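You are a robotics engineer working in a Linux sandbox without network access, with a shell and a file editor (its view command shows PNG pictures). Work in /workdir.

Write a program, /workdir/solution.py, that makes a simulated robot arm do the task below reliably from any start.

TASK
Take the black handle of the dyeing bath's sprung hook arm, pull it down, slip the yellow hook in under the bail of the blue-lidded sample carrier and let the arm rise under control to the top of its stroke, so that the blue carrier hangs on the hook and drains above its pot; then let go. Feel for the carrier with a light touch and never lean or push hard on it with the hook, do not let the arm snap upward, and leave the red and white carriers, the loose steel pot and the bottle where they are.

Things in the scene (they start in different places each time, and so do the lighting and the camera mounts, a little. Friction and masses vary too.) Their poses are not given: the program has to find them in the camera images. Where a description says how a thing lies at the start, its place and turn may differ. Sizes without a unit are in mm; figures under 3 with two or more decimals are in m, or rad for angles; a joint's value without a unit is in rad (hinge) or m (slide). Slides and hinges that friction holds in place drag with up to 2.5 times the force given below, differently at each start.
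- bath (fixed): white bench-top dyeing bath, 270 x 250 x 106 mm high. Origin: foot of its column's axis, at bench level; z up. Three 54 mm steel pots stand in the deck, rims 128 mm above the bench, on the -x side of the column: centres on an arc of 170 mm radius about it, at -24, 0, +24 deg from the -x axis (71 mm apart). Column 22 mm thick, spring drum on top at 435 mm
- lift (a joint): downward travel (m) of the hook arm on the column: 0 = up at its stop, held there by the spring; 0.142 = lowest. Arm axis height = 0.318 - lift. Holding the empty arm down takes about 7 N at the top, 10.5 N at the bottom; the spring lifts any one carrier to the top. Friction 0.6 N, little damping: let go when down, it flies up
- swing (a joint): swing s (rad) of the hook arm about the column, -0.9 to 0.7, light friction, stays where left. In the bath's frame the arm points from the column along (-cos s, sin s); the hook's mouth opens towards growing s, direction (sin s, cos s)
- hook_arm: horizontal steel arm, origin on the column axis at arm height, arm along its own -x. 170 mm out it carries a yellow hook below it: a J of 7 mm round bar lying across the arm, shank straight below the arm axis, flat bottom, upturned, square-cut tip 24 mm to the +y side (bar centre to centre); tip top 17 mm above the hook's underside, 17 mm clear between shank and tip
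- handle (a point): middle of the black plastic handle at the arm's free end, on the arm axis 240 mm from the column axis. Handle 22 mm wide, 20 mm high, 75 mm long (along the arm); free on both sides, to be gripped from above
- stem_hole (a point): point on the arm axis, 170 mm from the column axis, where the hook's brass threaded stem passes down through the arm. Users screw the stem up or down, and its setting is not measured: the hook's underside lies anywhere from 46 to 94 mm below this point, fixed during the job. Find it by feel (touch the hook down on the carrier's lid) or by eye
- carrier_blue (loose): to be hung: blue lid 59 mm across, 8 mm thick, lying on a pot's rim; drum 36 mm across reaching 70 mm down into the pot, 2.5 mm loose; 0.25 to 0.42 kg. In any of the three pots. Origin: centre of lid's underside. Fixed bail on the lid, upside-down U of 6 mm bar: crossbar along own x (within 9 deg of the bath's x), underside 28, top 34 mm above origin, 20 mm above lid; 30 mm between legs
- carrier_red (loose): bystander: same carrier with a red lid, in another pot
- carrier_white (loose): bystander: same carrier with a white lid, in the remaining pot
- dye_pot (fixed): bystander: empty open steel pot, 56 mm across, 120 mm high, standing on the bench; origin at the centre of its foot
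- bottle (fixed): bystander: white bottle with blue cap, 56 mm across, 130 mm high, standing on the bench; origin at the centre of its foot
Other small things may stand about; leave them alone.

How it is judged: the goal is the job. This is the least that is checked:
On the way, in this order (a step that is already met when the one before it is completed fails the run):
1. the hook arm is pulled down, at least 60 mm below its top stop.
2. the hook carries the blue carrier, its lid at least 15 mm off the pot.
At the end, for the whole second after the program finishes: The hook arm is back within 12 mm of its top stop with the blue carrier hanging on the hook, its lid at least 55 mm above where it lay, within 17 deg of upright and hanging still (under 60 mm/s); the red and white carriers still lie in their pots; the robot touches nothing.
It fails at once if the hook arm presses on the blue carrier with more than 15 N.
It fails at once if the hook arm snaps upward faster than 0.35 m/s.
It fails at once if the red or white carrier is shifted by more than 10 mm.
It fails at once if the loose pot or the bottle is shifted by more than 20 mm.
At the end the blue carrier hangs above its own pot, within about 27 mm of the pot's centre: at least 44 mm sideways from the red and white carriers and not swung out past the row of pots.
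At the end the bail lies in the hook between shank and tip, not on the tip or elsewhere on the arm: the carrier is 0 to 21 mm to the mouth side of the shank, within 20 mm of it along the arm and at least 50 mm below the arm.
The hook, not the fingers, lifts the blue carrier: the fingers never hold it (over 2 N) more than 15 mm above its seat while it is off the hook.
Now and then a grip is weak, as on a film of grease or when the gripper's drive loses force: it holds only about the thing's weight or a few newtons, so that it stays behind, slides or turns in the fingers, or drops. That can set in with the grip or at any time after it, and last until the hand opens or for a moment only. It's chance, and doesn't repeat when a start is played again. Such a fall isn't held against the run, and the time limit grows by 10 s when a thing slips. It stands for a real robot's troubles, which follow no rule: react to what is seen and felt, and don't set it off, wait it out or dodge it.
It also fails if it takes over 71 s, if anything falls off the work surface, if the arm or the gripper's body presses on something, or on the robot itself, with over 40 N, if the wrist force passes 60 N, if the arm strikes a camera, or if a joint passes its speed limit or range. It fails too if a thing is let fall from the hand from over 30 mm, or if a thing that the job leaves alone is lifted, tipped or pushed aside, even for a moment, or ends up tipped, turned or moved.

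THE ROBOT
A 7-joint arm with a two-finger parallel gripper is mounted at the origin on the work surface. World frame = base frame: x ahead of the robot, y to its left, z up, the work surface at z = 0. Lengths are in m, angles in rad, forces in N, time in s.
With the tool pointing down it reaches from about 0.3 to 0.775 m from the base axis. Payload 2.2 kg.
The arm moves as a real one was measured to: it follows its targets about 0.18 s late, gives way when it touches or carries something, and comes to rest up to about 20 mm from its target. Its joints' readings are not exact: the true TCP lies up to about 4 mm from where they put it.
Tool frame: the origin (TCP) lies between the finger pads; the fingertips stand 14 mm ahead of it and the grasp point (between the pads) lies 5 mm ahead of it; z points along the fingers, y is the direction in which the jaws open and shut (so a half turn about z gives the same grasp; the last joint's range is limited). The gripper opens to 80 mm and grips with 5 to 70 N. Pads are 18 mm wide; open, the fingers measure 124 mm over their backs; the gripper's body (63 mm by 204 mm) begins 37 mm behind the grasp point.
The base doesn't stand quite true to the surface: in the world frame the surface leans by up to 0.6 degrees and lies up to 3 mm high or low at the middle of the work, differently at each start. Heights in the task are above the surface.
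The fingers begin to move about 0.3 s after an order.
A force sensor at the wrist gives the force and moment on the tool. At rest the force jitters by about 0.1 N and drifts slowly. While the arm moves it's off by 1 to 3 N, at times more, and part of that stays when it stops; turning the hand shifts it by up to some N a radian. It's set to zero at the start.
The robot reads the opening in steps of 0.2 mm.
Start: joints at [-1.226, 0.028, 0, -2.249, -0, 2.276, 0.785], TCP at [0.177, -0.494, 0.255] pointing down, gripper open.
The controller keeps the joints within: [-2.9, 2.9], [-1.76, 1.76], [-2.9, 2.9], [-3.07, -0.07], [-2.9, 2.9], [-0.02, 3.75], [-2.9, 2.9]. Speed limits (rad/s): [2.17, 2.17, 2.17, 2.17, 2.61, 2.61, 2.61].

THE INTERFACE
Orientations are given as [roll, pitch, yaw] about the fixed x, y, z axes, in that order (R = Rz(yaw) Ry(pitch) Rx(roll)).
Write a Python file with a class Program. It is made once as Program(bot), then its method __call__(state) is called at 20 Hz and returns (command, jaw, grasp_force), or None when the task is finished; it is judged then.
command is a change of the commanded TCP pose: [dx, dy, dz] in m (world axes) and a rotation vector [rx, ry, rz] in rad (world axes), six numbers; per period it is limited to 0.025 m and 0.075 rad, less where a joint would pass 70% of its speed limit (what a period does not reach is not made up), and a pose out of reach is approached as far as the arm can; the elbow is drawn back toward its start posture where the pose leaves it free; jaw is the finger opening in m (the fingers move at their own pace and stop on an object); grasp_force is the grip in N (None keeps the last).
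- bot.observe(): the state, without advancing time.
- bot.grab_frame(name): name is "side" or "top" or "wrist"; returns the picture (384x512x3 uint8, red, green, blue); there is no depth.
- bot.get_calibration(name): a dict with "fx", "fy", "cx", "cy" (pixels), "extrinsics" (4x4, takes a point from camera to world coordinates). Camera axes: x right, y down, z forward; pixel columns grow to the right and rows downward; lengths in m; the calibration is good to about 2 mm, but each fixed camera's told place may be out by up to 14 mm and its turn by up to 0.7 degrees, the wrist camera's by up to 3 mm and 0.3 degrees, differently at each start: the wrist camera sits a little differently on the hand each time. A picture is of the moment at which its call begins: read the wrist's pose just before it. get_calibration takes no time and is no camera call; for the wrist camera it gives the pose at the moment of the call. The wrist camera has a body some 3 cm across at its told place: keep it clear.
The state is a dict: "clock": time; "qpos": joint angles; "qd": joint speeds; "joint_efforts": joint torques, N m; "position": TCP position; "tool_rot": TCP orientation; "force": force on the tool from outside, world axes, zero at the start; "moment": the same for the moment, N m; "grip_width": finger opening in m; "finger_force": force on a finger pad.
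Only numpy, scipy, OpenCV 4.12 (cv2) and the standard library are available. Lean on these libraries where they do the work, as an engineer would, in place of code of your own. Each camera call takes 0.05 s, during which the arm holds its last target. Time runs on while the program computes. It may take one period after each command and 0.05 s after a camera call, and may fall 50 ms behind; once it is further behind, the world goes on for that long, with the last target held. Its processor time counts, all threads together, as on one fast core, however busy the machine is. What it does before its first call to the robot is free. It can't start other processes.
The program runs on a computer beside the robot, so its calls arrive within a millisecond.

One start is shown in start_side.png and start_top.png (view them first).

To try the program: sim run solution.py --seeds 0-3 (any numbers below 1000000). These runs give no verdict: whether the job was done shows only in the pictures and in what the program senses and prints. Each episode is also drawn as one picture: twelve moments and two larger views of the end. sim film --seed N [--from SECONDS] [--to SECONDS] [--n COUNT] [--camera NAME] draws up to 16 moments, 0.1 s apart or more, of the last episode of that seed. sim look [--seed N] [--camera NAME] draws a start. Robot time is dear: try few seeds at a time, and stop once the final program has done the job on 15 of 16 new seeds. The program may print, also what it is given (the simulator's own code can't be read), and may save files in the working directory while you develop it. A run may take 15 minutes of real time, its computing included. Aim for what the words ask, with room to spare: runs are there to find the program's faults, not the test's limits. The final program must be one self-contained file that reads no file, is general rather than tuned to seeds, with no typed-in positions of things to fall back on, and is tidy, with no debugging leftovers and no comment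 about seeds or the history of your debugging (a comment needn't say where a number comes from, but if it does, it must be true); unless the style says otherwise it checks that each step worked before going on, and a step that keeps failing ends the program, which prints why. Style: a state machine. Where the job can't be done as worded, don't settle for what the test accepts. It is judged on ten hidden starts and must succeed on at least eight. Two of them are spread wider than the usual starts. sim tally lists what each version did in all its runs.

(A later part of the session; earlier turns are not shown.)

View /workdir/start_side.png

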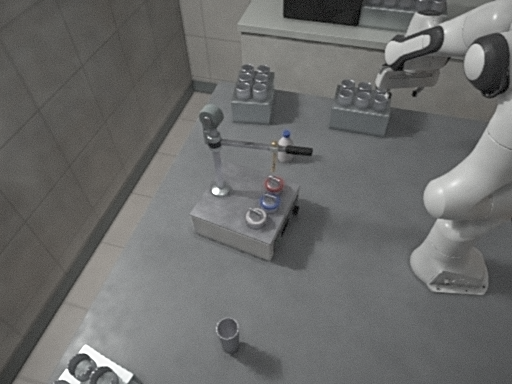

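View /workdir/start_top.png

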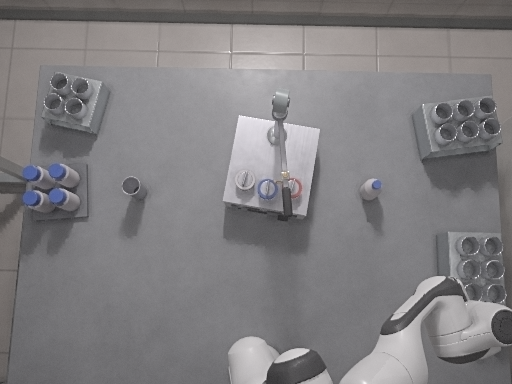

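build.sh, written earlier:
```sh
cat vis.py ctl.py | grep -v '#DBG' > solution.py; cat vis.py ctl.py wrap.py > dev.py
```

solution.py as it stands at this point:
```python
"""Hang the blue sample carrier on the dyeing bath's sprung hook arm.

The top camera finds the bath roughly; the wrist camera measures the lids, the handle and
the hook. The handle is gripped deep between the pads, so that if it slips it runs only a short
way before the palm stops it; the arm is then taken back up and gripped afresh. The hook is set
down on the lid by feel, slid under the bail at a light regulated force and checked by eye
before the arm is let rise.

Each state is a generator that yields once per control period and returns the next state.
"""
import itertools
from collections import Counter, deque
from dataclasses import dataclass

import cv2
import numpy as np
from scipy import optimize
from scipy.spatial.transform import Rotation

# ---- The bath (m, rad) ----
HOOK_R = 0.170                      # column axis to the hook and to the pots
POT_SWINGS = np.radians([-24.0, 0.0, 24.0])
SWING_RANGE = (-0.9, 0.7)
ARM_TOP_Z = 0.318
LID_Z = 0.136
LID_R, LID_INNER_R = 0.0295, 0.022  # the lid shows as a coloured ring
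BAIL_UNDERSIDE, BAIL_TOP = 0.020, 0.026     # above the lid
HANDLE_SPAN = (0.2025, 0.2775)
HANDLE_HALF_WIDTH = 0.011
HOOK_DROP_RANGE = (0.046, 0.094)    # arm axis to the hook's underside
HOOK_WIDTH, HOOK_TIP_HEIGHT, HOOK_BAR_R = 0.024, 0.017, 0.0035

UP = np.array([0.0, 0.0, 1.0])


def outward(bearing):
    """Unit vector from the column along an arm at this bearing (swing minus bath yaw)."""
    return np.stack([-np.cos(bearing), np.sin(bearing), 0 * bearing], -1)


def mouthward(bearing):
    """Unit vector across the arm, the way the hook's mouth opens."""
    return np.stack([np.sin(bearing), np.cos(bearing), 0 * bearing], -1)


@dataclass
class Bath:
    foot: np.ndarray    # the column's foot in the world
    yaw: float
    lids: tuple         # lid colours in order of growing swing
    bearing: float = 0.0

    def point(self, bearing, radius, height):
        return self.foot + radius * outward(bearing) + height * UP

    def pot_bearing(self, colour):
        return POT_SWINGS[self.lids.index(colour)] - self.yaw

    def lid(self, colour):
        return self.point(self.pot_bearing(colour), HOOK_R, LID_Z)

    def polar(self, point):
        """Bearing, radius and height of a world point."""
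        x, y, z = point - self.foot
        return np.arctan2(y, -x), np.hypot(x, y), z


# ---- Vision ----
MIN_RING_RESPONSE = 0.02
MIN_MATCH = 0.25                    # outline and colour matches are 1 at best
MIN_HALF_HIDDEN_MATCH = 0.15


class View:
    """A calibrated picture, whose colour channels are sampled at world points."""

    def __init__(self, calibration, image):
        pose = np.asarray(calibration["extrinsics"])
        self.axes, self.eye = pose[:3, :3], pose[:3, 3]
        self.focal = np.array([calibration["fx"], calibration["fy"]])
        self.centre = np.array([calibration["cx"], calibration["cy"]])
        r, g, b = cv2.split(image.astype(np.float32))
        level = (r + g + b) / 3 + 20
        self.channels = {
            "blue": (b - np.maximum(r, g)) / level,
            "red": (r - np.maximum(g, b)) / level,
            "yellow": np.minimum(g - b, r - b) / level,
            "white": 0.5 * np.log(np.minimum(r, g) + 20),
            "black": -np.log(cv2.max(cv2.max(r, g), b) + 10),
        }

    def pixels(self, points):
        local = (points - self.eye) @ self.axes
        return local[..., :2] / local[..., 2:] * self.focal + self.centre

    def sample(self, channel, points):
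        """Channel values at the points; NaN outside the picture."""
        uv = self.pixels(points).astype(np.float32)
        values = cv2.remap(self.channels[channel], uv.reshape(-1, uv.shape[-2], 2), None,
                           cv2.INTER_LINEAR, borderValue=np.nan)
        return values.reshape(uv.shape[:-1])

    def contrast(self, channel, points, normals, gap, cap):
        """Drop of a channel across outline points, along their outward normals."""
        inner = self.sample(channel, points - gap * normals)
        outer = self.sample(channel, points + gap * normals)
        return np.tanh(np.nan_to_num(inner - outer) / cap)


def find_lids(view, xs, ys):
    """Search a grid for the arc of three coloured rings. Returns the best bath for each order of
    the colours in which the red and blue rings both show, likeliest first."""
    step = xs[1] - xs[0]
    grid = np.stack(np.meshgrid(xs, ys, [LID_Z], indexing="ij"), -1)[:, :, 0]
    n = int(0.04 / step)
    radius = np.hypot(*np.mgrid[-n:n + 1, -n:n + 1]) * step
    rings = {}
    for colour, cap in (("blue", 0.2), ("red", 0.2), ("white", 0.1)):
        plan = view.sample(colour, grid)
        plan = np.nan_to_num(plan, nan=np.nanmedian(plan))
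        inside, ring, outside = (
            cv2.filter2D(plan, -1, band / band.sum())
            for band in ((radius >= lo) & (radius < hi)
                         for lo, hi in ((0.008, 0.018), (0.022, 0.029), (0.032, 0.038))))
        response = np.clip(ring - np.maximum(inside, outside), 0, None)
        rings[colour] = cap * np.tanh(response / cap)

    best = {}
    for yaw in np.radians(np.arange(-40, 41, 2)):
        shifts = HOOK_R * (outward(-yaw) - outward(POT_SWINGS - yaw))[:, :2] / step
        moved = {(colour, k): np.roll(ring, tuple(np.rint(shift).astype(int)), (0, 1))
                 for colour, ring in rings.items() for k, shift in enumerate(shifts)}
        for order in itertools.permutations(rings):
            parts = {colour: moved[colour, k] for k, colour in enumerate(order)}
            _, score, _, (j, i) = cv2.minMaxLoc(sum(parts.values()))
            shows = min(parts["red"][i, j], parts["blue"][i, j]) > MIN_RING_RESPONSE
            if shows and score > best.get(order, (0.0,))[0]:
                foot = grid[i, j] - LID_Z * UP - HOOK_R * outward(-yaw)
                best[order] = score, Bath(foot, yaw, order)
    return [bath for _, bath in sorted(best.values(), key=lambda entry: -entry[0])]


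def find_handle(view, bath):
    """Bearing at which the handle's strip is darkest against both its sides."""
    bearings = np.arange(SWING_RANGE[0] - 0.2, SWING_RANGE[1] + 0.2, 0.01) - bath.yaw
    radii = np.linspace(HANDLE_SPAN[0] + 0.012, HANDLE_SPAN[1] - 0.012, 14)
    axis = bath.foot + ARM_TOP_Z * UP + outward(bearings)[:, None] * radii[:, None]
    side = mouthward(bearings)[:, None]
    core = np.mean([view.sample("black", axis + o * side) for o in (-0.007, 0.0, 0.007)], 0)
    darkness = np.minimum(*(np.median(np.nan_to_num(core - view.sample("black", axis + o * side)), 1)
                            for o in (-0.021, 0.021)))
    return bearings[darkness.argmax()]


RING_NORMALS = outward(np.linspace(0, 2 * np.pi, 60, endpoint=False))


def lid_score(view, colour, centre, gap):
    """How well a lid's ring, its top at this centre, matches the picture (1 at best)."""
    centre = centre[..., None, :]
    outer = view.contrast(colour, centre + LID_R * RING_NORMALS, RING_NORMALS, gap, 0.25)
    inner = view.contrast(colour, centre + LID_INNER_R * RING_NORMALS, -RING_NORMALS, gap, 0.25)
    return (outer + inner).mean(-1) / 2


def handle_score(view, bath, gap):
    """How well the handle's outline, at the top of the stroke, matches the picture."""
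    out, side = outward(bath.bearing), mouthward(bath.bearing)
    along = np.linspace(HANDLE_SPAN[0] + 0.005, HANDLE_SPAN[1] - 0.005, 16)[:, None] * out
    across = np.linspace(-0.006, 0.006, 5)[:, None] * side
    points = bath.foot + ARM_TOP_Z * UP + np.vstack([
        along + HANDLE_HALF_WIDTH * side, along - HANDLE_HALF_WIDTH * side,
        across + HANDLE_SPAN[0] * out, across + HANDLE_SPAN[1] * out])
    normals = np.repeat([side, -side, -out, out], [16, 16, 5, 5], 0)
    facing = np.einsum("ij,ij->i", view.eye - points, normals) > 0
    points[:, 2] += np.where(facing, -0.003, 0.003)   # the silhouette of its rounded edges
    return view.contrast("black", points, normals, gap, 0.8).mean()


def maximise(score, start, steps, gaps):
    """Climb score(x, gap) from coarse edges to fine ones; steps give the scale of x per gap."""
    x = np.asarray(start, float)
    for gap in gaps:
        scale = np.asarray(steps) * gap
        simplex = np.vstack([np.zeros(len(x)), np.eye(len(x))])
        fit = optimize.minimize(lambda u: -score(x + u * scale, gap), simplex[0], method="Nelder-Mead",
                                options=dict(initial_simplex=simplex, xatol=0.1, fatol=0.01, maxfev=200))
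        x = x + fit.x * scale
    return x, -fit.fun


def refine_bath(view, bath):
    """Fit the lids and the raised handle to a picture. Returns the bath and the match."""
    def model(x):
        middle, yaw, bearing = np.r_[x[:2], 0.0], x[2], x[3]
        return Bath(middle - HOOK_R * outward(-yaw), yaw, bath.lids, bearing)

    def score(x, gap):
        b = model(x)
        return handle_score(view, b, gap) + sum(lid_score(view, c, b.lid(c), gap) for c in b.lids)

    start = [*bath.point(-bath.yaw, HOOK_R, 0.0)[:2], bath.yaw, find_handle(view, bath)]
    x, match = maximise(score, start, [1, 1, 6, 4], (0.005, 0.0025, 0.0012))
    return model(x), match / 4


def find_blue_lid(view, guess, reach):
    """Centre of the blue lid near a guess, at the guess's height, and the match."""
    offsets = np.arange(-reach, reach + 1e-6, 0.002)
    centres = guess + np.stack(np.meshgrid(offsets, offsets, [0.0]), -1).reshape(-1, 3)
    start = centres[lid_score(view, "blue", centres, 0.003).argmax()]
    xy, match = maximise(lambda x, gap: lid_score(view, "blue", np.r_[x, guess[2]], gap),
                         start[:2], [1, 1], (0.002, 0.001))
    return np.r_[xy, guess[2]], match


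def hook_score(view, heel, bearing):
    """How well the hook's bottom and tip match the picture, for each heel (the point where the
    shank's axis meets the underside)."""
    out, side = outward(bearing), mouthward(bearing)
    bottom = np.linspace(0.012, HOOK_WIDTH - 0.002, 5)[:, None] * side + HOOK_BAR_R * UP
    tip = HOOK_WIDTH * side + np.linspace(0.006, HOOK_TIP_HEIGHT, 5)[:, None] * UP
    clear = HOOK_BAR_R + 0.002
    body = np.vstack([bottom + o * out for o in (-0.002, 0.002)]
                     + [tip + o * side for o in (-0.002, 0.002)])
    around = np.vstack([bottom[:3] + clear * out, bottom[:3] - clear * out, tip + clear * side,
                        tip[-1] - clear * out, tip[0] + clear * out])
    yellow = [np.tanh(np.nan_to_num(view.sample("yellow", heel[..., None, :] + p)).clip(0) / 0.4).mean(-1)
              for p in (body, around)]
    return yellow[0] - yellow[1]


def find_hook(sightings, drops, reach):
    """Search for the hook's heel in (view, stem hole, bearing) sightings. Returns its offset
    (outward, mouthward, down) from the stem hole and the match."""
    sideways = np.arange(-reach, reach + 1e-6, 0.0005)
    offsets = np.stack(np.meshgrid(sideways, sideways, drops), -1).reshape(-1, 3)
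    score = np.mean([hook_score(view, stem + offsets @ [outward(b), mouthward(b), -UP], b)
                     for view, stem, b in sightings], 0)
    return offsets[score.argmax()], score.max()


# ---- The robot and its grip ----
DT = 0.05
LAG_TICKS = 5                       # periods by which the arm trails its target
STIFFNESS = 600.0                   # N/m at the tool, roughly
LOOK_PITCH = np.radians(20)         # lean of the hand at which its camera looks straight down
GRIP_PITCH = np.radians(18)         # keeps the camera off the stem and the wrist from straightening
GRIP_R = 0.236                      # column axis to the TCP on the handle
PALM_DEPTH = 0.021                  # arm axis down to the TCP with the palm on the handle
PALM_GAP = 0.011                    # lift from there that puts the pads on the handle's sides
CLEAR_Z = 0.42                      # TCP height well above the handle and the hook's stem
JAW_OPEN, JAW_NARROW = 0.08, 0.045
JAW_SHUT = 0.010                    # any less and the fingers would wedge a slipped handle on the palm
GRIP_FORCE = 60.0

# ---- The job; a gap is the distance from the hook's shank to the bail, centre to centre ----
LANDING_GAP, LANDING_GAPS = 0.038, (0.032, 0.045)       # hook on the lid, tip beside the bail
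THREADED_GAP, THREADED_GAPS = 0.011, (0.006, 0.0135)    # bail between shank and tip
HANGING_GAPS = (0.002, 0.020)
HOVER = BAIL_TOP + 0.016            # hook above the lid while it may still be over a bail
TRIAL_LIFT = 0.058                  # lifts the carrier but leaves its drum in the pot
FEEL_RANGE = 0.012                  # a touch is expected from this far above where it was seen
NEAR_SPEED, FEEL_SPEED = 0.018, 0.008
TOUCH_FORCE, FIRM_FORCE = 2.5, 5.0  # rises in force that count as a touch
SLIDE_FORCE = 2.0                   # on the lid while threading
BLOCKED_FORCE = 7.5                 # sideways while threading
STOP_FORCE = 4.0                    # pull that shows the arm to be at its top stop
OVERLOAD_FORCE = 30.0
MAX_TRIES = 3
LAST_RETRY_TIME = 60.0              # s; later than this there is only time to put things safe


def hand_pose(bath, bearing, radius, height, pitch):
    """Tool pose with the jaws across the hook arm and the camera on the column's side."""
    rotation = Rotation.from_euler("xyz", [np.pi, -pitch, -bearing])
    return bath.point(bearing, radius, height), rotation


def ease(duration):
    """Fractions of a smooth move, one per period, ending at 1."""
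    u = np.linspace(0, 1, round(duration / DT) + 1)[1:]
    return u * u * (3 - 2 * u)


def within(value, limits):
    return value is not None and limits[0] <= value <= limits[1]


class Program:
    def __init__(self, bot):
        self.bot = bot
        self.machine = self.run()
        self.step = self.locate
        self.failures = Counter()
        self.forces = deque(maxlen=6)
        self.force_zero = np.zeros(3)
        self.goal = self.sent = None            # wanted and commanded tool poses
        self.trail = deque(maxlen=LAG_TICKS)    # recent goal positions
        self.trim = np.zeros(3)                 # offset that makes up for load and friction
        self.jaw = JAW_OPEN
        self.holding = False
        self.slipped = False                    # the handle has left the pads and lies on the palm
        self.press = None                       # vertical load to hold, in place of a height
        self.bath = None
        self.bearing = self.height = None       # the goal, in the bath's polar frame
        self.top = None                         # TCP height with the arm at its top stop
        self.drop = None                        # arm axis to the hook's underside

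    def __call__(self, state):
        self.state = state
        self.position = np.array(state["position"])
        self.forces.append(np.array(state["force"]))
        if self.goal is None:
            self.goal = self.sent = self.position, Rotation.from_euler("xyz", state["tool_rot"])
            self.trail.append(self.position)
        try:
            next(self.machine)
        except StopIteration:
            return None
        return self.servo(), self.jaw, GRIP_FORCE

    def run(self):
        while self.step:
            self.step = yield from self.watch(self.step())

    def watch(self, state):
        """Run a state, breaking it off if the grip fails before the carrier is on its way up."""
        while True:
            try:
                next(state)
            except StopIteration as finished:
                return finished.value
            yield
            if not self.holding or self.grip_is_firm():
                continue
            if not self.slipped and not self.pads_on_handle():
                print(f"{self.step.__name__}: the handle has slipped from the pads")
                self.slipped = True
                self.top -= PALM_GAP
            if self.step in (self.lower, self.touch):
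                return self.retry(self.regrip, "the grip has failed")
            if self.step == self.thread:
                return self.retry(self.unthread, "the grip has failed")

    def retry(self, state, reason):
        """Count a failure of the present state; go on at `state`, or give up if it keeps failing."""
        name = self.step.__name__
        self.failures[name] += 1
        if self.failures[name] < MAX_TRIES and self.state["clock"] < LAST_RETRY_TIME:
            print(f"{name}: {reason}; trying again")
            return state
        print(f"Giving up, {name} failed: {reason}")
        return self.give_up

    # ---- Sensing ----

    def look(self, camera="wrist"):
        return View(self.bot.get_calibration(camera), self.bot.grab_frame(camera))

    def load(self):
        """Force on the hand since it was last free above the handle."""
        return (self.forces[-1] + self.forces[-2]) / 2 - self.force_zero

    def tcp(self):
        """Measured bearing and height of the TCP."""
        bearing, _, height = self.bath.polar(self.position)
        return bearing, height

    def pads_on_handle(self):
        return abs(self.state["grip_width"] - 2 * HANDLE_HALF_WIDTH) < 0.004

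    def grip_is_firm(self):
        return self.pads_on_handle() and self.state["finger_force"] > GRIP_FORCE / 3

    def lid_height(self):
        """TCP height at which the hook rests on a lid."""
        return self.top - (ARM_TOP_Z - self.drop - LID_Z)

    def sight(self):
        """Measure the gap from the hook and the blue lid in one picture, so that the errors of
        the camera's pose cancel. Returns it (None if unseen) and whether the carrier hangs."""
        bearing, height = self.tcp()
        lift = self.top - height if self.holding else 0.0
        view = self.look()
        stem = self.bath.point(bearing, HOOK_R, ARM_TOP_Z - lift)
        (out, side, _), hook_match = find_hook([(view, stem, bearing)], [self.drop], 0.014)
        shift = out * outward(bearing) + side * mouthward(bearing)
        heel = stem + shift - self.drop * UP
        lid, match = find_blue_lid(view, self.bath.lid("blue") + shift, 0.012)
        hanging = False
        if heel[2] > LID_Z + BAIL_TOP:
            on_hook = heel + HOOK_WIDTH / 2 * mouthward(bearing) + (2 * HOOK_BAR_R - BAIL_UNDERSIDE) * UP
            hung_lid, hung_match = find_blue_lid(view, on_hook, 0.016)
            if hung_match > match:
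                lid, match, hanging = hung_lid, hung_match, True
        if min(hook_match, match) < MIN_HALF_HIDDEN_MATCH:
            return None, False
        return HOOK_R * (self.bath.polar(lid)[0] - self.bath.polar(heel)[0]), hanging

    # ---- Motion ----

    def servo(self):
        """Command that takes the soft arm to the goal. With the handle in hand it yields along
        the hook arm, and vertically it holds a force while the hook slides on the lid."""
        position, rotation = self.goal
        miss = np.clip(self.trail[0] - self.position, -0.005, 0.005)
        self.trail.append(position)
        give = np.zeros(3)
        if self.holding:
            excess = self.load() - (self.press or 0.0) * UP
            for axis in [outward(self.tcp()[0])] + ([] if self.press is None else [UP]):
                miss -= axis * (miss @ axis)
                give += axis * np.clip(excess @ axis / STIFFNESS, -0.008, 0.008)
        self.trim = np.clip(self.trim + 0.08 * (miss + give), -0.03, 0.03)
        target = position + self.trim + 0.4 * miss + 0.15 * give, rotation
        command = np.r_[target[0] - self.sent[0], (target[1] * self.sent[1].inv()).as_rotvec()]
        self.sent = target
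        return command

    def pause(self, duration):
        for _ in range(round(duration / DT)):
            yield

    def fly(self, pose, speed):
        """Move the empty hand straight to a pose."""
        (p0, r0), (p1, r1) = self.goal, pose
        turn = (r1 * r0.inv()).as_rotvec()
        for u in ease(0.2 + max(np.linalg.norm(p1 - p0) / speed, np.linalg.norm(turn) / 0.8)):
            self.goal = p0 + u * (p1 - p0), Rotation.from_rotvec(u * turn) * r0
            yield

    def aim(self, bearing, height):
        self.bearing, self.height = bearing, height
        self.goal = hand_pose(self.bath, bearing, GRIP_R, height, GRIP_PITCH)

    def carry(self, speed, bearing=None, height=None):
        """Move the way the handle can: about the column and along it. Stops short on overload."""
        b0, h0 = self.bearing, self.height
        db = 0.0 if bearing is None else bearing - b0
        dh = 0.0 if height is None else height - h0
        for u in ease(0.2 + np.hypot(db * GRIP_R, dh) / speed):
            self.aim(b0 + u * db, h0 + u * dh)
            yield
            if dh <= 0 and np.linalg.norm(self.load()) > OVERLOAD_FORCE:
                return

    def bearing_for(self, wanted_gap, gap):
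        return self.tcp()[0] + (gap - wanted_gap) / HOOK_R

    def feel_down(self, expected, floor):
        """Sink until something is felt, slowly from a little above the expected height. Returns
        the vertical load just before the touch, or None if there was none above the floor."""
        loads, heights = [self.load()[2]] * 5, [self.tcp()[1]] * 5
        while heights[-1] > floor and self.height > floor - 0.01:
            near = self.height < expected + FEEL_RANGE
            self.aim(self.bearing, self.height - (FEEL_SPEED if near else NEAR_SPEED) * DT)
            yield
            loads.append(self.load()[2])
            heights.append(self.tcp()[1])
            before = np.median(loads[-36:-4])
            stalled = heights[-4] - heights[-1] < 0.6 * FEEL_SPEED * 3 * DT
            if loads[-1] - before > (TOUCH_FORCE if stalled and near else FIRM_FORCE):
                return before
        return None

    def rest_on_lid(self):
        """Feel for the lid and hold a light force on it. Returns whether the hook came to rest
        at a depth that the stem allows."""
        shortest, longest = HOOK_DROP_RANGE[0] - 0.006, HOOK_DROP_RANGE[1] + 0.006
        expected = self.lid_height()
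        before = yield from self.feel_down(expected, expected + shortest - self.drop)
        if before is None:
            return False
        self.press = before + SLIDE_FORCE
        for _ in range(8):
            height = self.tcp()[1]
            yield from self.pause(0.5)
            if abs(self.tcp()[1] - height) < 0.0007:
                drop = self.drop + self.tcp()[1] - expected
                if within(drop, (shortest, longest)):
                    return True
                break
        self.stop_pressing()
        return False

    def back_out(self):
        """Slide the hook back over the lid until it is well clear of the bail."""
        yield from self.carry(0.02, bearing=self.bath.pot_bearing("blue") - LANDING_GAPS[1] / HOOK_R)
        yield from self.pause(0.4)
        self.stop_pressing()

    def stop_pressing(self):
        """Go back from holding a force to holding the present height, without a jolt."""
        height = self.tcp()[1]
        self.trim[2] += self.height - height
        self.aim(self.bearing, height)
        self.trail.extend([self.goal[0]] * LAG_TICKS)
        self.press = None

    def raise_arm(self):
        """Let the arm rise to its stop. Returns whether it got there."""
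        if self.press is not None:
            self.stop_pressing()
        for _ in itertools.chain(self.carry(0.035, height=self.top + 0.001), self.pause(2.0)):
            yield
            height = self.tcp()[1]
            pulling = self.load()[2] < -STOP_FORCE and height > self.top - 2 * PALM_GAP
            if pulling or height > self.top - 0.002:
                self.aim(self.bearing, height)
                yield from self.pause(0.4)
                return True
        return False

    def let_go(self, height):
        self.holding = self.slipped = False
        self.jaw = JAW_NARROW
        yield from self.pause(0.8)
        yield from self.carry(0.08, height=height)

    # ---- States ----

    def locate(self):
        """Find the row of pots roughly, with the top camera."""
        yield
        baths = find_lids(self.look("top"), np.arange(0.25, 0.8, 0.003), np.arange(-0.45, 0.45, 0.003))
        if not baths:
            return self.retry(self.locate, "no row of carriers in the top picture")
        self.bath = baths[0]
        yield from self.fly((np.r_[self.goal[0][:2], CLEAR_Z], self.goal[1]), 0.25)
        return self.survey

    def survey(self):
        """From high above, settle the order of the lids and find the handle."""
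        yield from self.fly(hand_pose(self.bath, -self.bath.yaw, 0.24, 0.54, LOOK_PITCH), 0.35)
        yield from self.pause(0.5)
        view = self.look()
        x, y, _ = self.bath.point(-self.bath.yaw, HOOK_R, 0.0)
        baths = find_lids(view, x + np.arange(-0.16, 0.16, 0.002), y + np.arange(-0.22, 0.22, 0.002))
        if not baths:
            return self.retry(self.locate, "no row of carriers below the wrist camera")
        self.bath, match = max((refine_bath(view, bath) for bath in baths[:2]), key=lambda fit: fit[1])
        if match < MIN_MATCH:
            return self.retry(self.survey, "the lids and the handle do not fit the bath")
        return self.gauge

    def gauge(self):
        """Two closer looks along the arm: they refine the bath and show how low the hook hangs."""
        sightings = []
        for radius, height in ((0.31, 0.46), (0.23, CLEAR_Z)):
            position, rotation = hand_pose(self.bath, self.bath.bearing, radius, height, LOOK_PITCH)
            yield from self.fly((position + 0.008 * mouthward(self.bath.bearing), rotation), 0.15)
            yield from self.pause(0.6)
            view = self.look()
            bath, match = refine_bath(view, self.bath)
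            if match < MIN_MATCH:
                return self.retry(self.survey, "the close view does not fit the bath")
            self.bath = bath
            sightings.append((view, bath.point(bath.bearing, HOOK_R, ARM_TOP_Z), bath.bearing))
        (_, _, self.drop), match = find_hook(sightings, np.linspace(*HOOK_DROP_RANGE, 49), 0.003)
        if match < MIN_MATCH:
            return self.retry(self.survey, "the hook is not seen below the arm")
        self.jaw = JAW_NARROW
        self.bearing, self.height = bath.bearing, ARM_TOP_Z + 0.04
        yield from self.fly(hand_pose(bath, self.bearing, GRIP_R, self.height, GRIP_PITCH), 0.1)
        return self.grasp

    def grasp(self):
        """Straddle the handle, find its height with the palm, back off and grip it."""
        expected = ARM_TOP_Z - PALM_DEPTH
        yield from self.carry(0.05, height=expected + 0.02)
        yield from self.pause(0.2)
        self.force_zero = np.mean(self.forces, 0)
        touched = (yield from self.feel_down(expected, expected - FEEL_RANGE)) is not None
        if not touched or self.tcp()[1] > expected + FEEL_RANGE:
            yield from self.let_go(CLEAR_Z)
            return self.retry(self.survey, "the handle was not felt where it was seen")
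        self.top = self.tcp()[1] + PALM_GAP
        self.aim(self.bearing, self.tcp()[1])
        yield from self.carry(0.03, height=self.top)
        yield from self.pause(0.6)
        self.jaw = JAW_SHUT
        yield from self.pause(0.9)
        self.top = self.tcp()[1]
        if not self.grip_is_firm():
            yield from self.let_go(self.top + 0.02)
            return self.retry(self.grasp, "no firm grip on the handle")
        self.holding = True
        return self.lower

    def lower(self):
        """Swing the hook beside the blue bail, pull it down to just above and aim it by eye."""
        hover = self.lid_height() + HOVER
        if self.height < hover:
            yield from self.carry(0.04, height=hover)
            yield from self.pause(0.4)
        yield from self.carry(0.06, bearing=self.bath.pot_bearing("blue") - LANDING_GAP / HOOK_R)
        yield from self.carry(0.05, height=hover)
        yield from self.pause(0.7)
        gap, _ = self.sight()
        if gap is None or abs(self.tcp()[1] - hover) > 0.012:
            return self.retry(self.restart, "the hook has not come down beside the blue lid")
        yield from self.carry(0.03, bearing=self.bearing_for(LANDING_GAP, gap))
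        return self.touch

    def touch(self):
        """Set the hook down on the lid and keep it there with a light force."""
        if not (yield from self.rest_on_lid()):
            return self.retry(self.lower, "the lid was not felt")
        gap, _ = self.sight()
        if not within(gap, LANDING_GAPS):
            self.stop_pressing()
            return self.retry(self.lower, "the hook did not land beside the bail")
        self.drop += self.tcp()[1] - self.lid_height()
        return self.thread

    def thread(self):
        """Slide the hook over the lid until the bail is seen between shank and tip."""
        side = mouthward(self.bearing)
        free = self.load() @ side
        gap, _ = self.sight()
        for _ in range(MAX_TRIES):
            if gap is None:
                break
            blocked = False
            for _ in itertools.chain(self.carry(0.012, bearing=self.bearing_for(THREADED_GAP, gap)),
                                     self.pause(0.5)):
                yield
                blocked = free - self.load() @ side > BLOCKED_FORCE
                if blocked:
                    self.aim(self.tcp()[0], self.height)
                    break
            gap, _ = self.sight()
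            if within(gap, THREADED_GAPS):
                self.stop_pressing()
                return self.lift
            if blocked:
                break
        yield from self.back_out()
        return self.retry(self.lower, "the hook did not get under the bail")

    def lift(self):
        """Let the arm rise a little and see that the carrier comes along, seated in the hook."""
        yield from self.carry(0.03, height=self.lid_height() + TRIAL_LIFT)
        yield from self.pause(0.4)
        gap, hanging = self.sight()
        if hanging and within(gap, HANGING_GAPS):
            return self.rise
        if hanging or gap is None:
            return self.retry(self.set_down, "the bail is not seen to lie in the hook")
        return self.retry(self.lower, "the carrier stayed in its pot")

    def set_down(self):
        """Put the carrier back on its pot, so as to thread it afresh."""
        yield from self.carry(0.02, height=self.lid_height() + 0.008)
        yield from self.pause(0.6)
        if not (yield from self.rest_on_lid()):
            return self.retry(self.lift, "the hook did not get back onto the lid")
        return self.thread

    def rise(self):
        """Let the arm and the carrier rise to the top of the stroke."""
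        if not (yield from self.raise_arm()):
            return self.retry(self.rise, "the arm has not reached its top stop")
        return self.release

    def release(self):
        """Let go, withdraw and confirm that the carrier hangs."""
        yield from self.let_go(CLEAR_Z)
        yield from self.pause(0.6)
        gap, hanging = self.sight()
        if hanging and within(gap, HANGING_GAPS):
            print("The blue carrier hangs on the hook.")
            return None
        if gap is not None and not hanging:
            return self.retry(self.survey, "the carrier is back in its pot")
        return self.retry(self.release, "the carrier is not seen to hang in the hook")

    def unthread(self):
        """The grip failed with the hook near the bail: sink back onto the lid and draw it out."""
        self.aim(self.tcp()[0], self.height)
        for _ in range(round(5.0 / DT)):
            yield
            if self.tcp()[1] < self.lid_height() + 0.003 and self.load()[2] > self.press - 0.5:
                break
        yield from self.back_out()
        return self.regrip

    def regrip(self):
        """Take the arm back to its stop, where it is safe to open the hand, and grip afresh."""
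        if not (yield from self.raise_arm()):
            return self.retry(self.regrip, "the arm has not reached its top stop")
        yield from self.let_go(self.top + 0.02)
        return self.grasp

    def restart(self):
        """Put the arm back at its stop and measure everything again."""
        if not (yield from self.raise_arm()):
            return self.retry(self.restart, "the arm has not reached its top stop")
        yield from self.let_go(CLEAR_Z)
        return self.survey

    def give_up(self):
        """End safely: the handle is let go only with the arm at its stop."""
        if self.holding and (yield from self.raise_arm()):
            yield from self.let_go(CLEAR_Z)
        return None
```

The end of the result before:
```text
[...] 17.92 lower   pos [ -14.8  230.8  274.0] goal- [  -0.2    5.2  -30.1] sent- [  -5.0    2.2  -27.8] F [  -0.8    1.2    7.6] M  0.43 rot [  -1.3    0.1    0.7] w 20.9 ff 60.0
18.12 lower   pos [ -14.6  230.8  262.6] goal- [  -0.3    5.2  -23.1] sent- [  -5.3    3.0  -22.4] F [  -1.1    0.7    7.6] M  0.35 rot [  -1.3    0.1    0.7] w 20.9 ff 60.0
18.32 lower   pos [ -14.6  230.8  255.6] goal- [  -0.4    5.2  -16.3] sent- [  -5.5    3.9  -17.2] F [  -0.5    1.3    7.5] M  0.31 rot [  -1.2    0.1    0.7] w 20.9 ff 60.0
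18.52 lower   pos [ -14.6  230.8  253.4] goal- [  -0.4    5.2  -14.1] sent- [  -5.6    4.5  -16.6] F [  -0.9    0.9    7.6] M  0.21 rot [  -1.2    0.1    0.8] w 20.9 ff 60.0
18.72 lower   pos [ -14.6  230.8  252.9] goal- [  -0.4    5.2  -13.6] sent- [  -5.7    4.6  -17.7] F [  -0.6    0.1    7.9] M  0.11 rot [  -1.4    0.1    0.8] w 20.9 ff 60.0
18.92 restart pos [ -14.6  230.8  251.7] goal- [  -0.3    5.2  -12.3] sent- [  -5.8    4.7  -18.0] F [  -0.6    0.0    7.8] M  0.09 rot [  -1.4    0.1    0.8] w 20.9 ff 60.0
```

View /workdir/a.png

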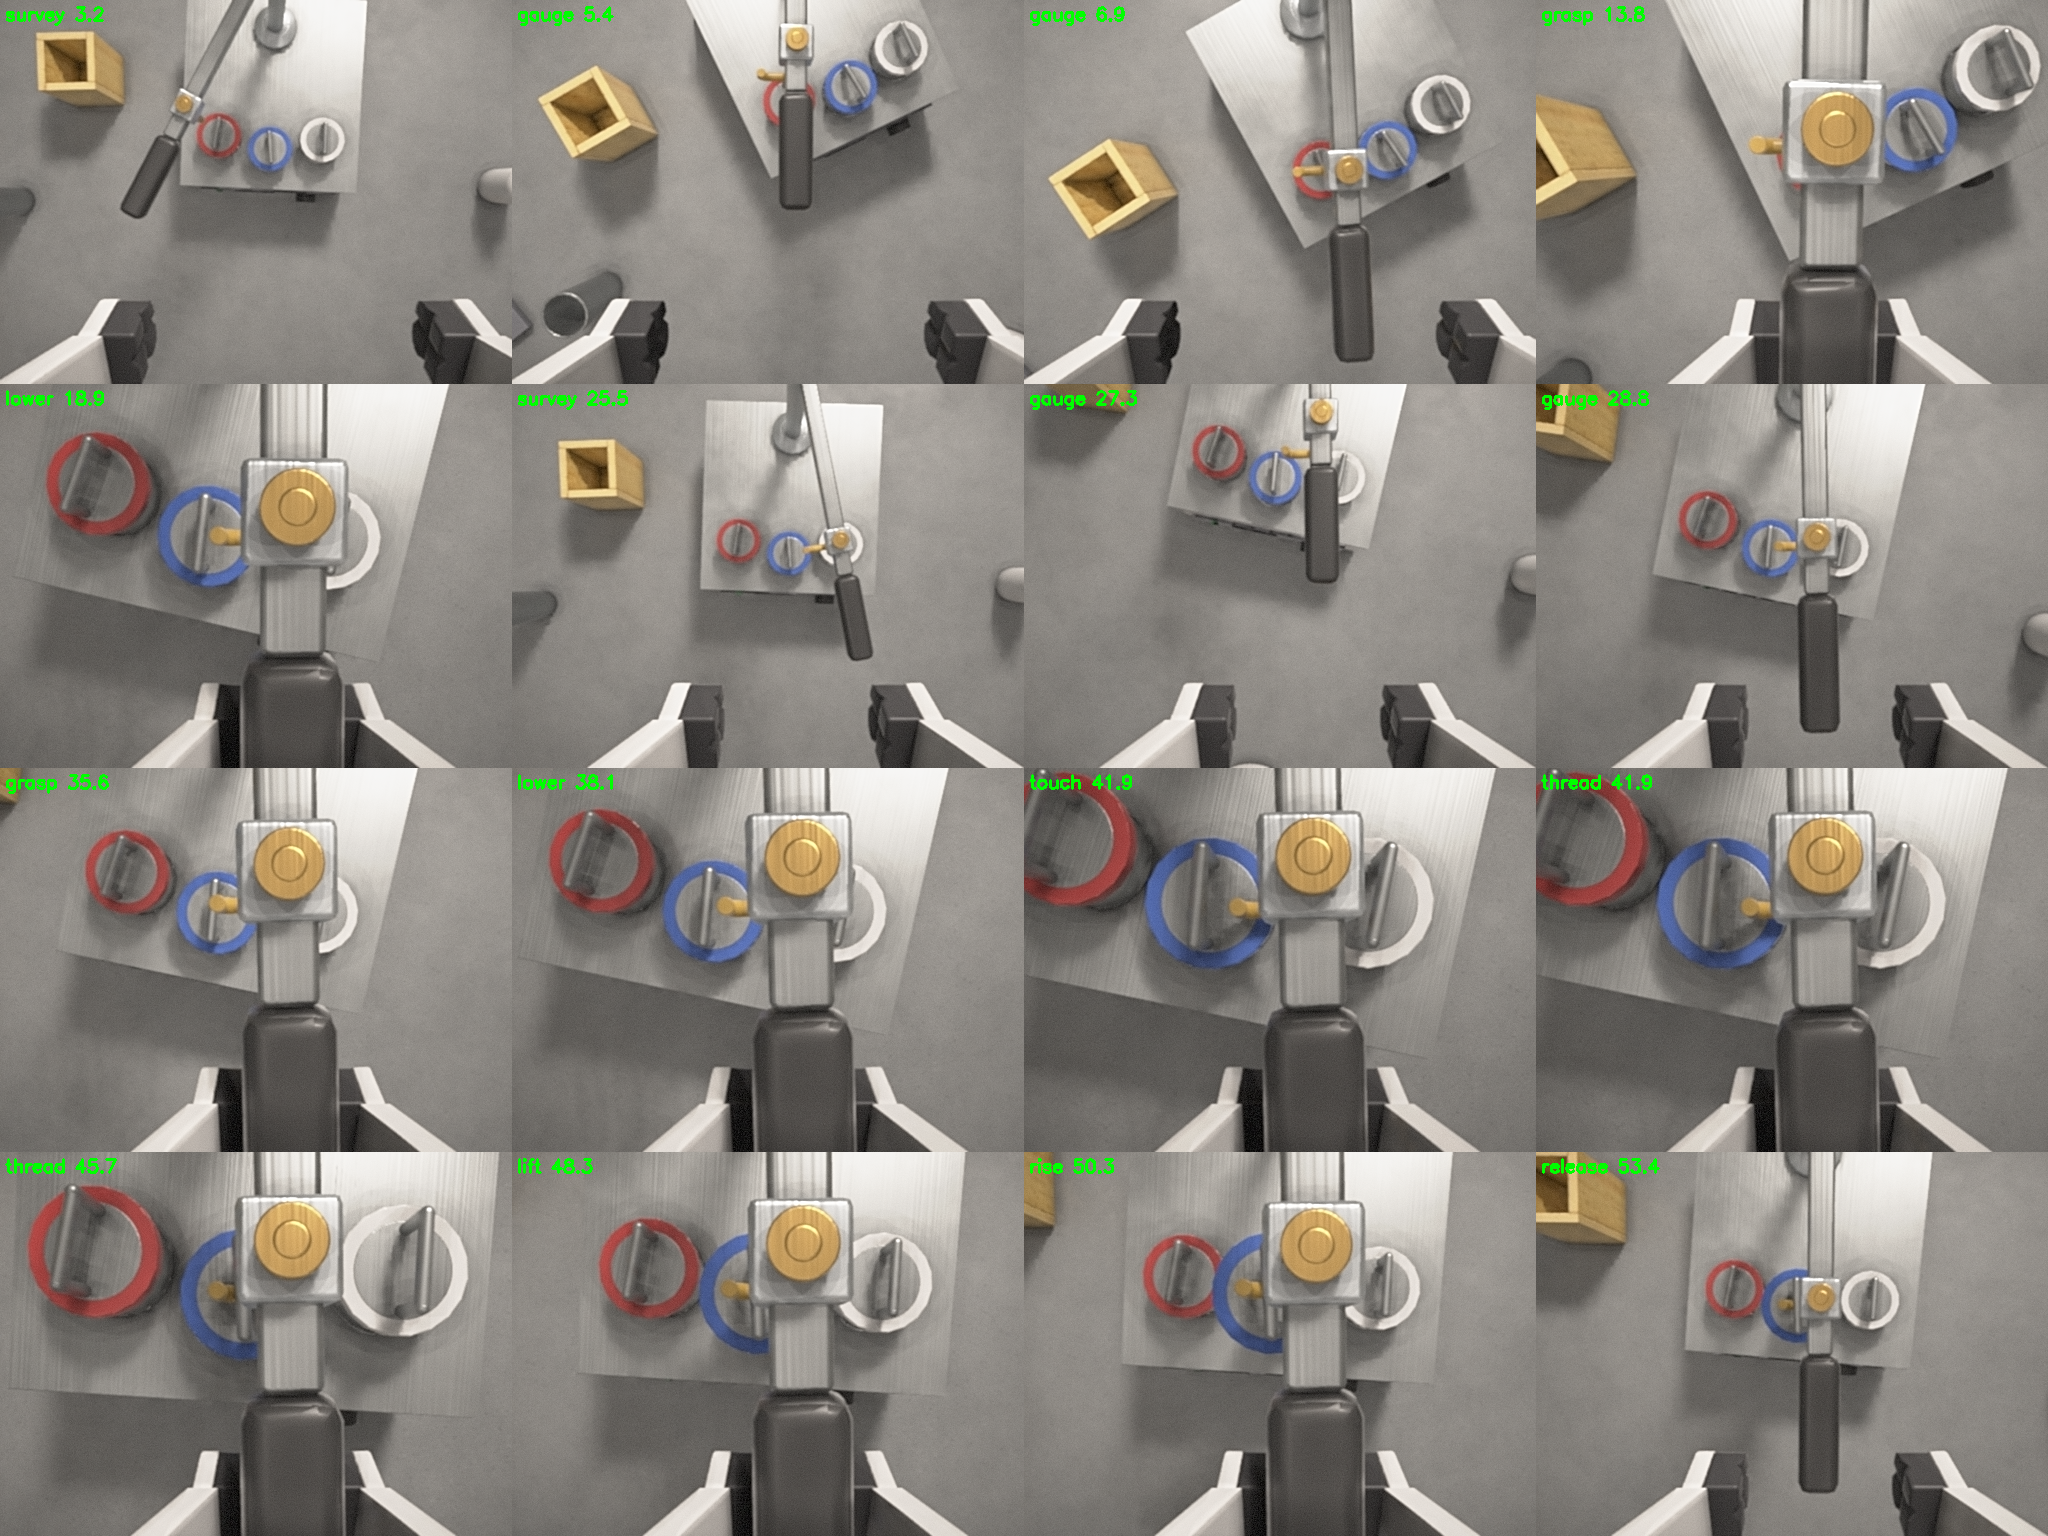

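```bash
cd /workdir; python3 - <<'E'
s=open('ctl.py').read()
def rep(a,b):
    global s
    assert a in s,a
    s=s.replace(a,b)
rep("PALM_GAP = 0.011","PALM_GAP = 0.013")
rep("        self.holding = True\n","        self.holding = True\n        self.aim(self.bearing, self.top - 0.002)\n        self.trim[2] = -SPRING_FORCE / STIFFNESS\n")
rep("TOUCH_FORCE, FIRM","SPRING_FORCE = 7.0                  # to hold the empty arm down, near the top\nTOUCH_FORCE, FIRM")
rep('''        yield from self.carry(0.05, height=hover)
        yield from self.pause(0.7)
        gap, _ = self.sight()
        if gap is None or abs(self.tcp()[1] - hover) > 0.012:''','''        yield from self.carry(0.05, height=hover)
        yield from self.pause(0.5)
        arrived = yield from self.wait_for(lambda: abs(self.tcp()[1] - hover) < 0.005, 3.0)
        gap, _ = self.sight()
        if gap is None or not arrived:''')
rep("    def fly(self",'''    def wait_for(self, condition, timeout):
        for _ in range(round(timeout / DT)):
            if condition():
                return True
            yield
        return False

    def fly(self''')
rep('''        for _ in range(round(5.0 / DT)):
            yield
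            if self.tcp()[1] < self.lid_height() + 0.003 and self.load()[2] > self.press - 0.5:
                break
''','''        yield from self.pause(0.3)
        yield from self.wait_for(lambda: self.tcp()[1] < self.lid_height() + 0.005
                                 and self.load()[2] > self.press - 0.5, 5.0)
''')
rep("height=self.top + 0.001), self.pause(2.0)","height=self.top + 0.003), self.pause(2.0)")
rep("if pulling or height > self.top - 0.002:","if pulling or height > self.top:")
rep("        free = self.load() @ side\n","        free = self.load() @ side\n        self.trim[2] += 0.003       # the arm sags as sliding frees the friction in its joints\n")
rep('''        if match < MIN_MATCH:
            return self.retry(self.survey, "the hook is''','''        if match < MIN_HALF_HIDDEN_MATCH:
            return self.retry(self.survey, "the hook is''')
open('ctl.py','w').write(s)
E
sh build.sh; sim run dev.py --seeds 200-205 | grep -v -e gauge -e drawn -e 'survey \[' ; python3 summ.py 6
```

View /workdir/a.png

```text
seed 200: ran (35.34 s, 0.49 s of it while the program computed)
  peaks (forces smoothed over 0.04 s; joint_speed as a share of its limit): {'wrist_N': 13.04, 'joint_speed': 0.38}
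  printed:
    log 40645116
    hook 0.068 0.6048471
    backoff -0.0019099124063565731
    grip 0.3092900719406412 0.021338 59.99967813491821
    sight [-0.002   0.0045  0.    ] 0.6330214 0.703205406665802 False 0.036916406069779716
    touch 10.240759966890208 0.0003523416515285871
    sight [-0.002  0.005 -0.   ] 0.6717574 0.7867169976234436 False 0.03892252984364891
    sight [-0.0015  0.005  -0.    ] 0.6765763 0.7880502343177795 False 0.03884517797068672
    sight [-0.0027  0.005   0.    ] 0.5614354 0.4644775688648224 False 0.011588645818700647
    sight [-0.0029  0.004   0.    ] 0.6369045 0.4313872754573822 True 0.00987391336726825
    top 0.00013513165352307954 [ 1.1293  1.9972 -3.1481]
    sight [-0.0011 -0.0003  0.    ] 0.5516234 0.4696553349494934 True 0.00979433144238766
    The blue carrier hangs on the hook.
seed 201: ran (37.81 s, 0.46 s of it while the program computed)
  peaks (forces smoothed over 0.04 s; joint_speed as a share of its limit): {'wrist_N': 14.12, 'joint_speed': 0.36}
  printed:
    log 40638495
    hook 0.056999999999999995 0.5423254
    backoff -0.0018904424413038745
    grip 0.3042813754901104 0.021338 59.82764381915331
    sight [0.0053 0.0079 0.    ] 0.6383684 0.5901876091957092 False 0.03872980524359442
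    touch 10.503868637000231 -0.001801891275056422
    sight [0.0054 0.0086 0.    ] 0.6493846 0.45910730957984924 False 0.03807826168021411
    sight [0.0057 0.0082 0.    ] 0.6462171 0.4616355299949646 False 0.0385370280953031
    sight [0.0058 0.0071 0.    ] 0.499847 0.4101468324661255 False 0.01082470473377269
    sight [0.0053 0.005  0.    ] 0.5911929 0.3674430251121521 True 0.010623230762281178
    top -9.772957938858351e-06 [ 0.8568 -1.0544 -4.3616]
    sight [0.002  0.0016 0.    ] 0.5413958 0.3646237254142761 True 0.009968874116441614
    The blue carrier hangs on the hook.
seed 202: ran (33.67 s, 0.53 s of it while the program computed)
  peaks (forces smoothed over 0.04 s; joint_speed as a share of its limit): {'wrist_N': 13.61, 'joint_speed': 0.42}
  printed:
    log 40639387
    hook 0.08499999999999999 0.5297564
    backoff -0.0018447186197182441
    grip 0.3070542188730158 0.021338 60.002025961875916
    sight [-0.0002  0.0041  0.    ] 0.57742244 0.6765000224113464 False 0.03839741226677799
    touch 9.57752417880734 0.004018791319926995
    sight [0.0001 0.0047 0.    ] 0.5720488 0.6918863654136658 False 0.03835728563149914
    sight [0.0004 0.0054 0.    ] 0.5800973 0.6935518980026245 False 0.03784382498329212
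    sight [-0.0012  0.0049 -0.    ] 0.50628865 0.4448619782924652 False 0.012141654021142754
    sight [-0.0006  0.004  -0.    ] 0.5748892 0.4260481595993042 True 0.011690475606206157
    top -6.391740759004172e-06 [ 2.218  -0.4289 -2.8711]
    sight [ 0.0001 -0.001   0.    ] 0.4903838 0.41149502992630005 True 0.012315762116666136
    The blue carrier hangs on the hook.
seed 203: ran (35.97 s, 0.67 s of it while the program computed)
  peaks (forces smoothed over 0.04 s; joint_speed as a share of its limit): {'wrist_N': 13.36, 'joint_speed': 0.42}
  printed:
    log 40638729
    hook 0.067 0.57939225
    backoff -0.0018962921416866285
    grip 0.31032984342691017 0.021338 59.83204459771514
    sight [-0.0061  0.0035  0.    ] 0.54282224 0.7194696068763733 False 0.039829331975960676
    touch 10.0884268316839 0.011372874884259226
    sight [-0.0065  0.0038  0.    ] 0.5666981 0.6997730731964111 False 0.03772570992250328
    sight [-0.005   0.0048  0.    ] 0.59409654 0.7003500461578369 False 0.03622527329583295
    sight [-0.0052  0.006   0.    ] 0.4817334 0.39855489134788513 False 0.012252971429068392
    sight [-0.0045  0.0051  0.    ] 0.5703278 0.3723263442516327 True 0.009399810282972158
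    top 0.00012791081894242273 [ 0.6915 -0.3074 -3.202 ]
    sight [-0.0033  0.0003  0.    ] 0.5545072 0.4007144868373871 True 0.009688481145940269
    The blue carrier hangs on the hook.
seed 204: ran (34.74 s, 0.19 s of it while the program computed)
  peaks (forces smoothed over 0.04 s; joint_speed as a share of its limit): {'wrist_N': 13.5, 'joint_speed': 0.41}
  printed:
    log 41416900
    hook 0.062 0.5959388
    backoff -0.001901669781337989
    grip 0.31087294923221825 0.021338 59.96370157808997
    sight [-0.0016  0.002  -0.    ] 0.63599825 0.7411439418792725 False 0.03957080863219032
    touch 10.258436929464217 0.008498652327823153
    sight [-0.0013  0.0027 -0.    ] 0.6516661 0.7579429745674133 False 0.03853424584512433
    sight [-0.0015  0.0043  0.    ] 0.68055093 0.7570657134056091 False 0.03703363960077351
    sight [-0.0017  0.0037 -0.    ] 0.49055198 0.4680527150630951 False 0.01256691643371457
    sight [-0.0018  0.0026 -0.    ] 0.5946592 0.43296554684638977 True 0.01074369357687889
    top 0.00010158645344221506 [ 1.7967 -0.0064 -3.7397]
    sight [-0.0009 -0.0023  0.    ] 0.54221004 0.38103362917900085 True 0.010676547800471472
    The blue carrier hangs on the hook.
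seed 205: ran (36.05 s, 0.2 s of it while the program computed)
  peaks (forces smoothed over 0.04 s; joint_speed as a share of its limit): {'wrist_N': 13.87, 'joint_speed': 0.31}
  printed:
    log 41525527
    hook 0.078 0.56005377
    backoff -0.001978627748308648
    grip 0.30757245382388365 0.021338 59.820434264838696
    sight [0.005  0.0072 0.    ] 0.641859 0.7194324731826782 False 0.03825181222961781
    touch 10.192326911944303 -0.002795423483199222
    sight [0.0051 0.0083 0.    ] 0.65172803 0.7368282675743103 False 0.038031504683645204
    sight [0.0053 0.0078 0.    ] 0.63967556 0.7368603944778442 False 0.03853757801960505
    sight [0.006  0.0068 0.    ] 0.51356274 0.414434552192688 False 0.011132601298260807
    sight [0.0047 0.0058 0.    ] 0.60362077 0.36748403310775757 True 0.008987992276697299
    top 5.2984055302518485e-05 [ 0.7638 -1.1913 -4.3248]
    sight [0.0017 0.0015 0.    ] 0.545676 0.36239463090896606 True 0.009591465510364735
    The blue carrier hangs on the hook.
6 run
40639387 T 32.3 q4 -2.82 q5 0.28 q6 2.93 q7 0.32..0.79 roterr 3.0 lid N touch 3.3 thread 1.3..3.7 zspan 0.1 w 21.3..21.3 ff 60.0
40645116 T 34.0 q4 -2.61 q5 0.41 q6 2.96 q7 0.79..1.48 roterr 3.9 lid N touch 3.0 thread -1.0..2.8 zspan 0.7 w 21.3..21.3 ff 60.0
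40638729 T 34.6 q4 -2.68 q5 0.56 q6 2.78 q7 0.29..2.11 roterr 3.0 lid N touch 3.6 thread 0.5..2.8 zspan 0.2 w 21.3..21.3 ff 59.6
40638495 T 36.5 q4 -2.65 q5 0.66 q6 2.72 q7 -0.84..0.79 roterr 2.4 lid N touch 3.9 thread 1.8..3.5 zspan 0.4 w 21.3..21.3 ff 59.6
41416900 T 33.4 q4 -2.69 q5 0.41 q6 2.96 q7 0.11..1.29 roterr 3.1 lid N touch 3.7 thread 1.3..3.7 zspan 0.1 w 21.3..21.3 ff 59.9
41525527 T 34.7 q4 -2.47 q5 0.50 q6 2.72 q7 -0.55..0.79 roterr 2.3 lid N touch 3.6 thread 1.7..3.6 zspan 0.3 w 21.3..21.3 ff 59.6
```

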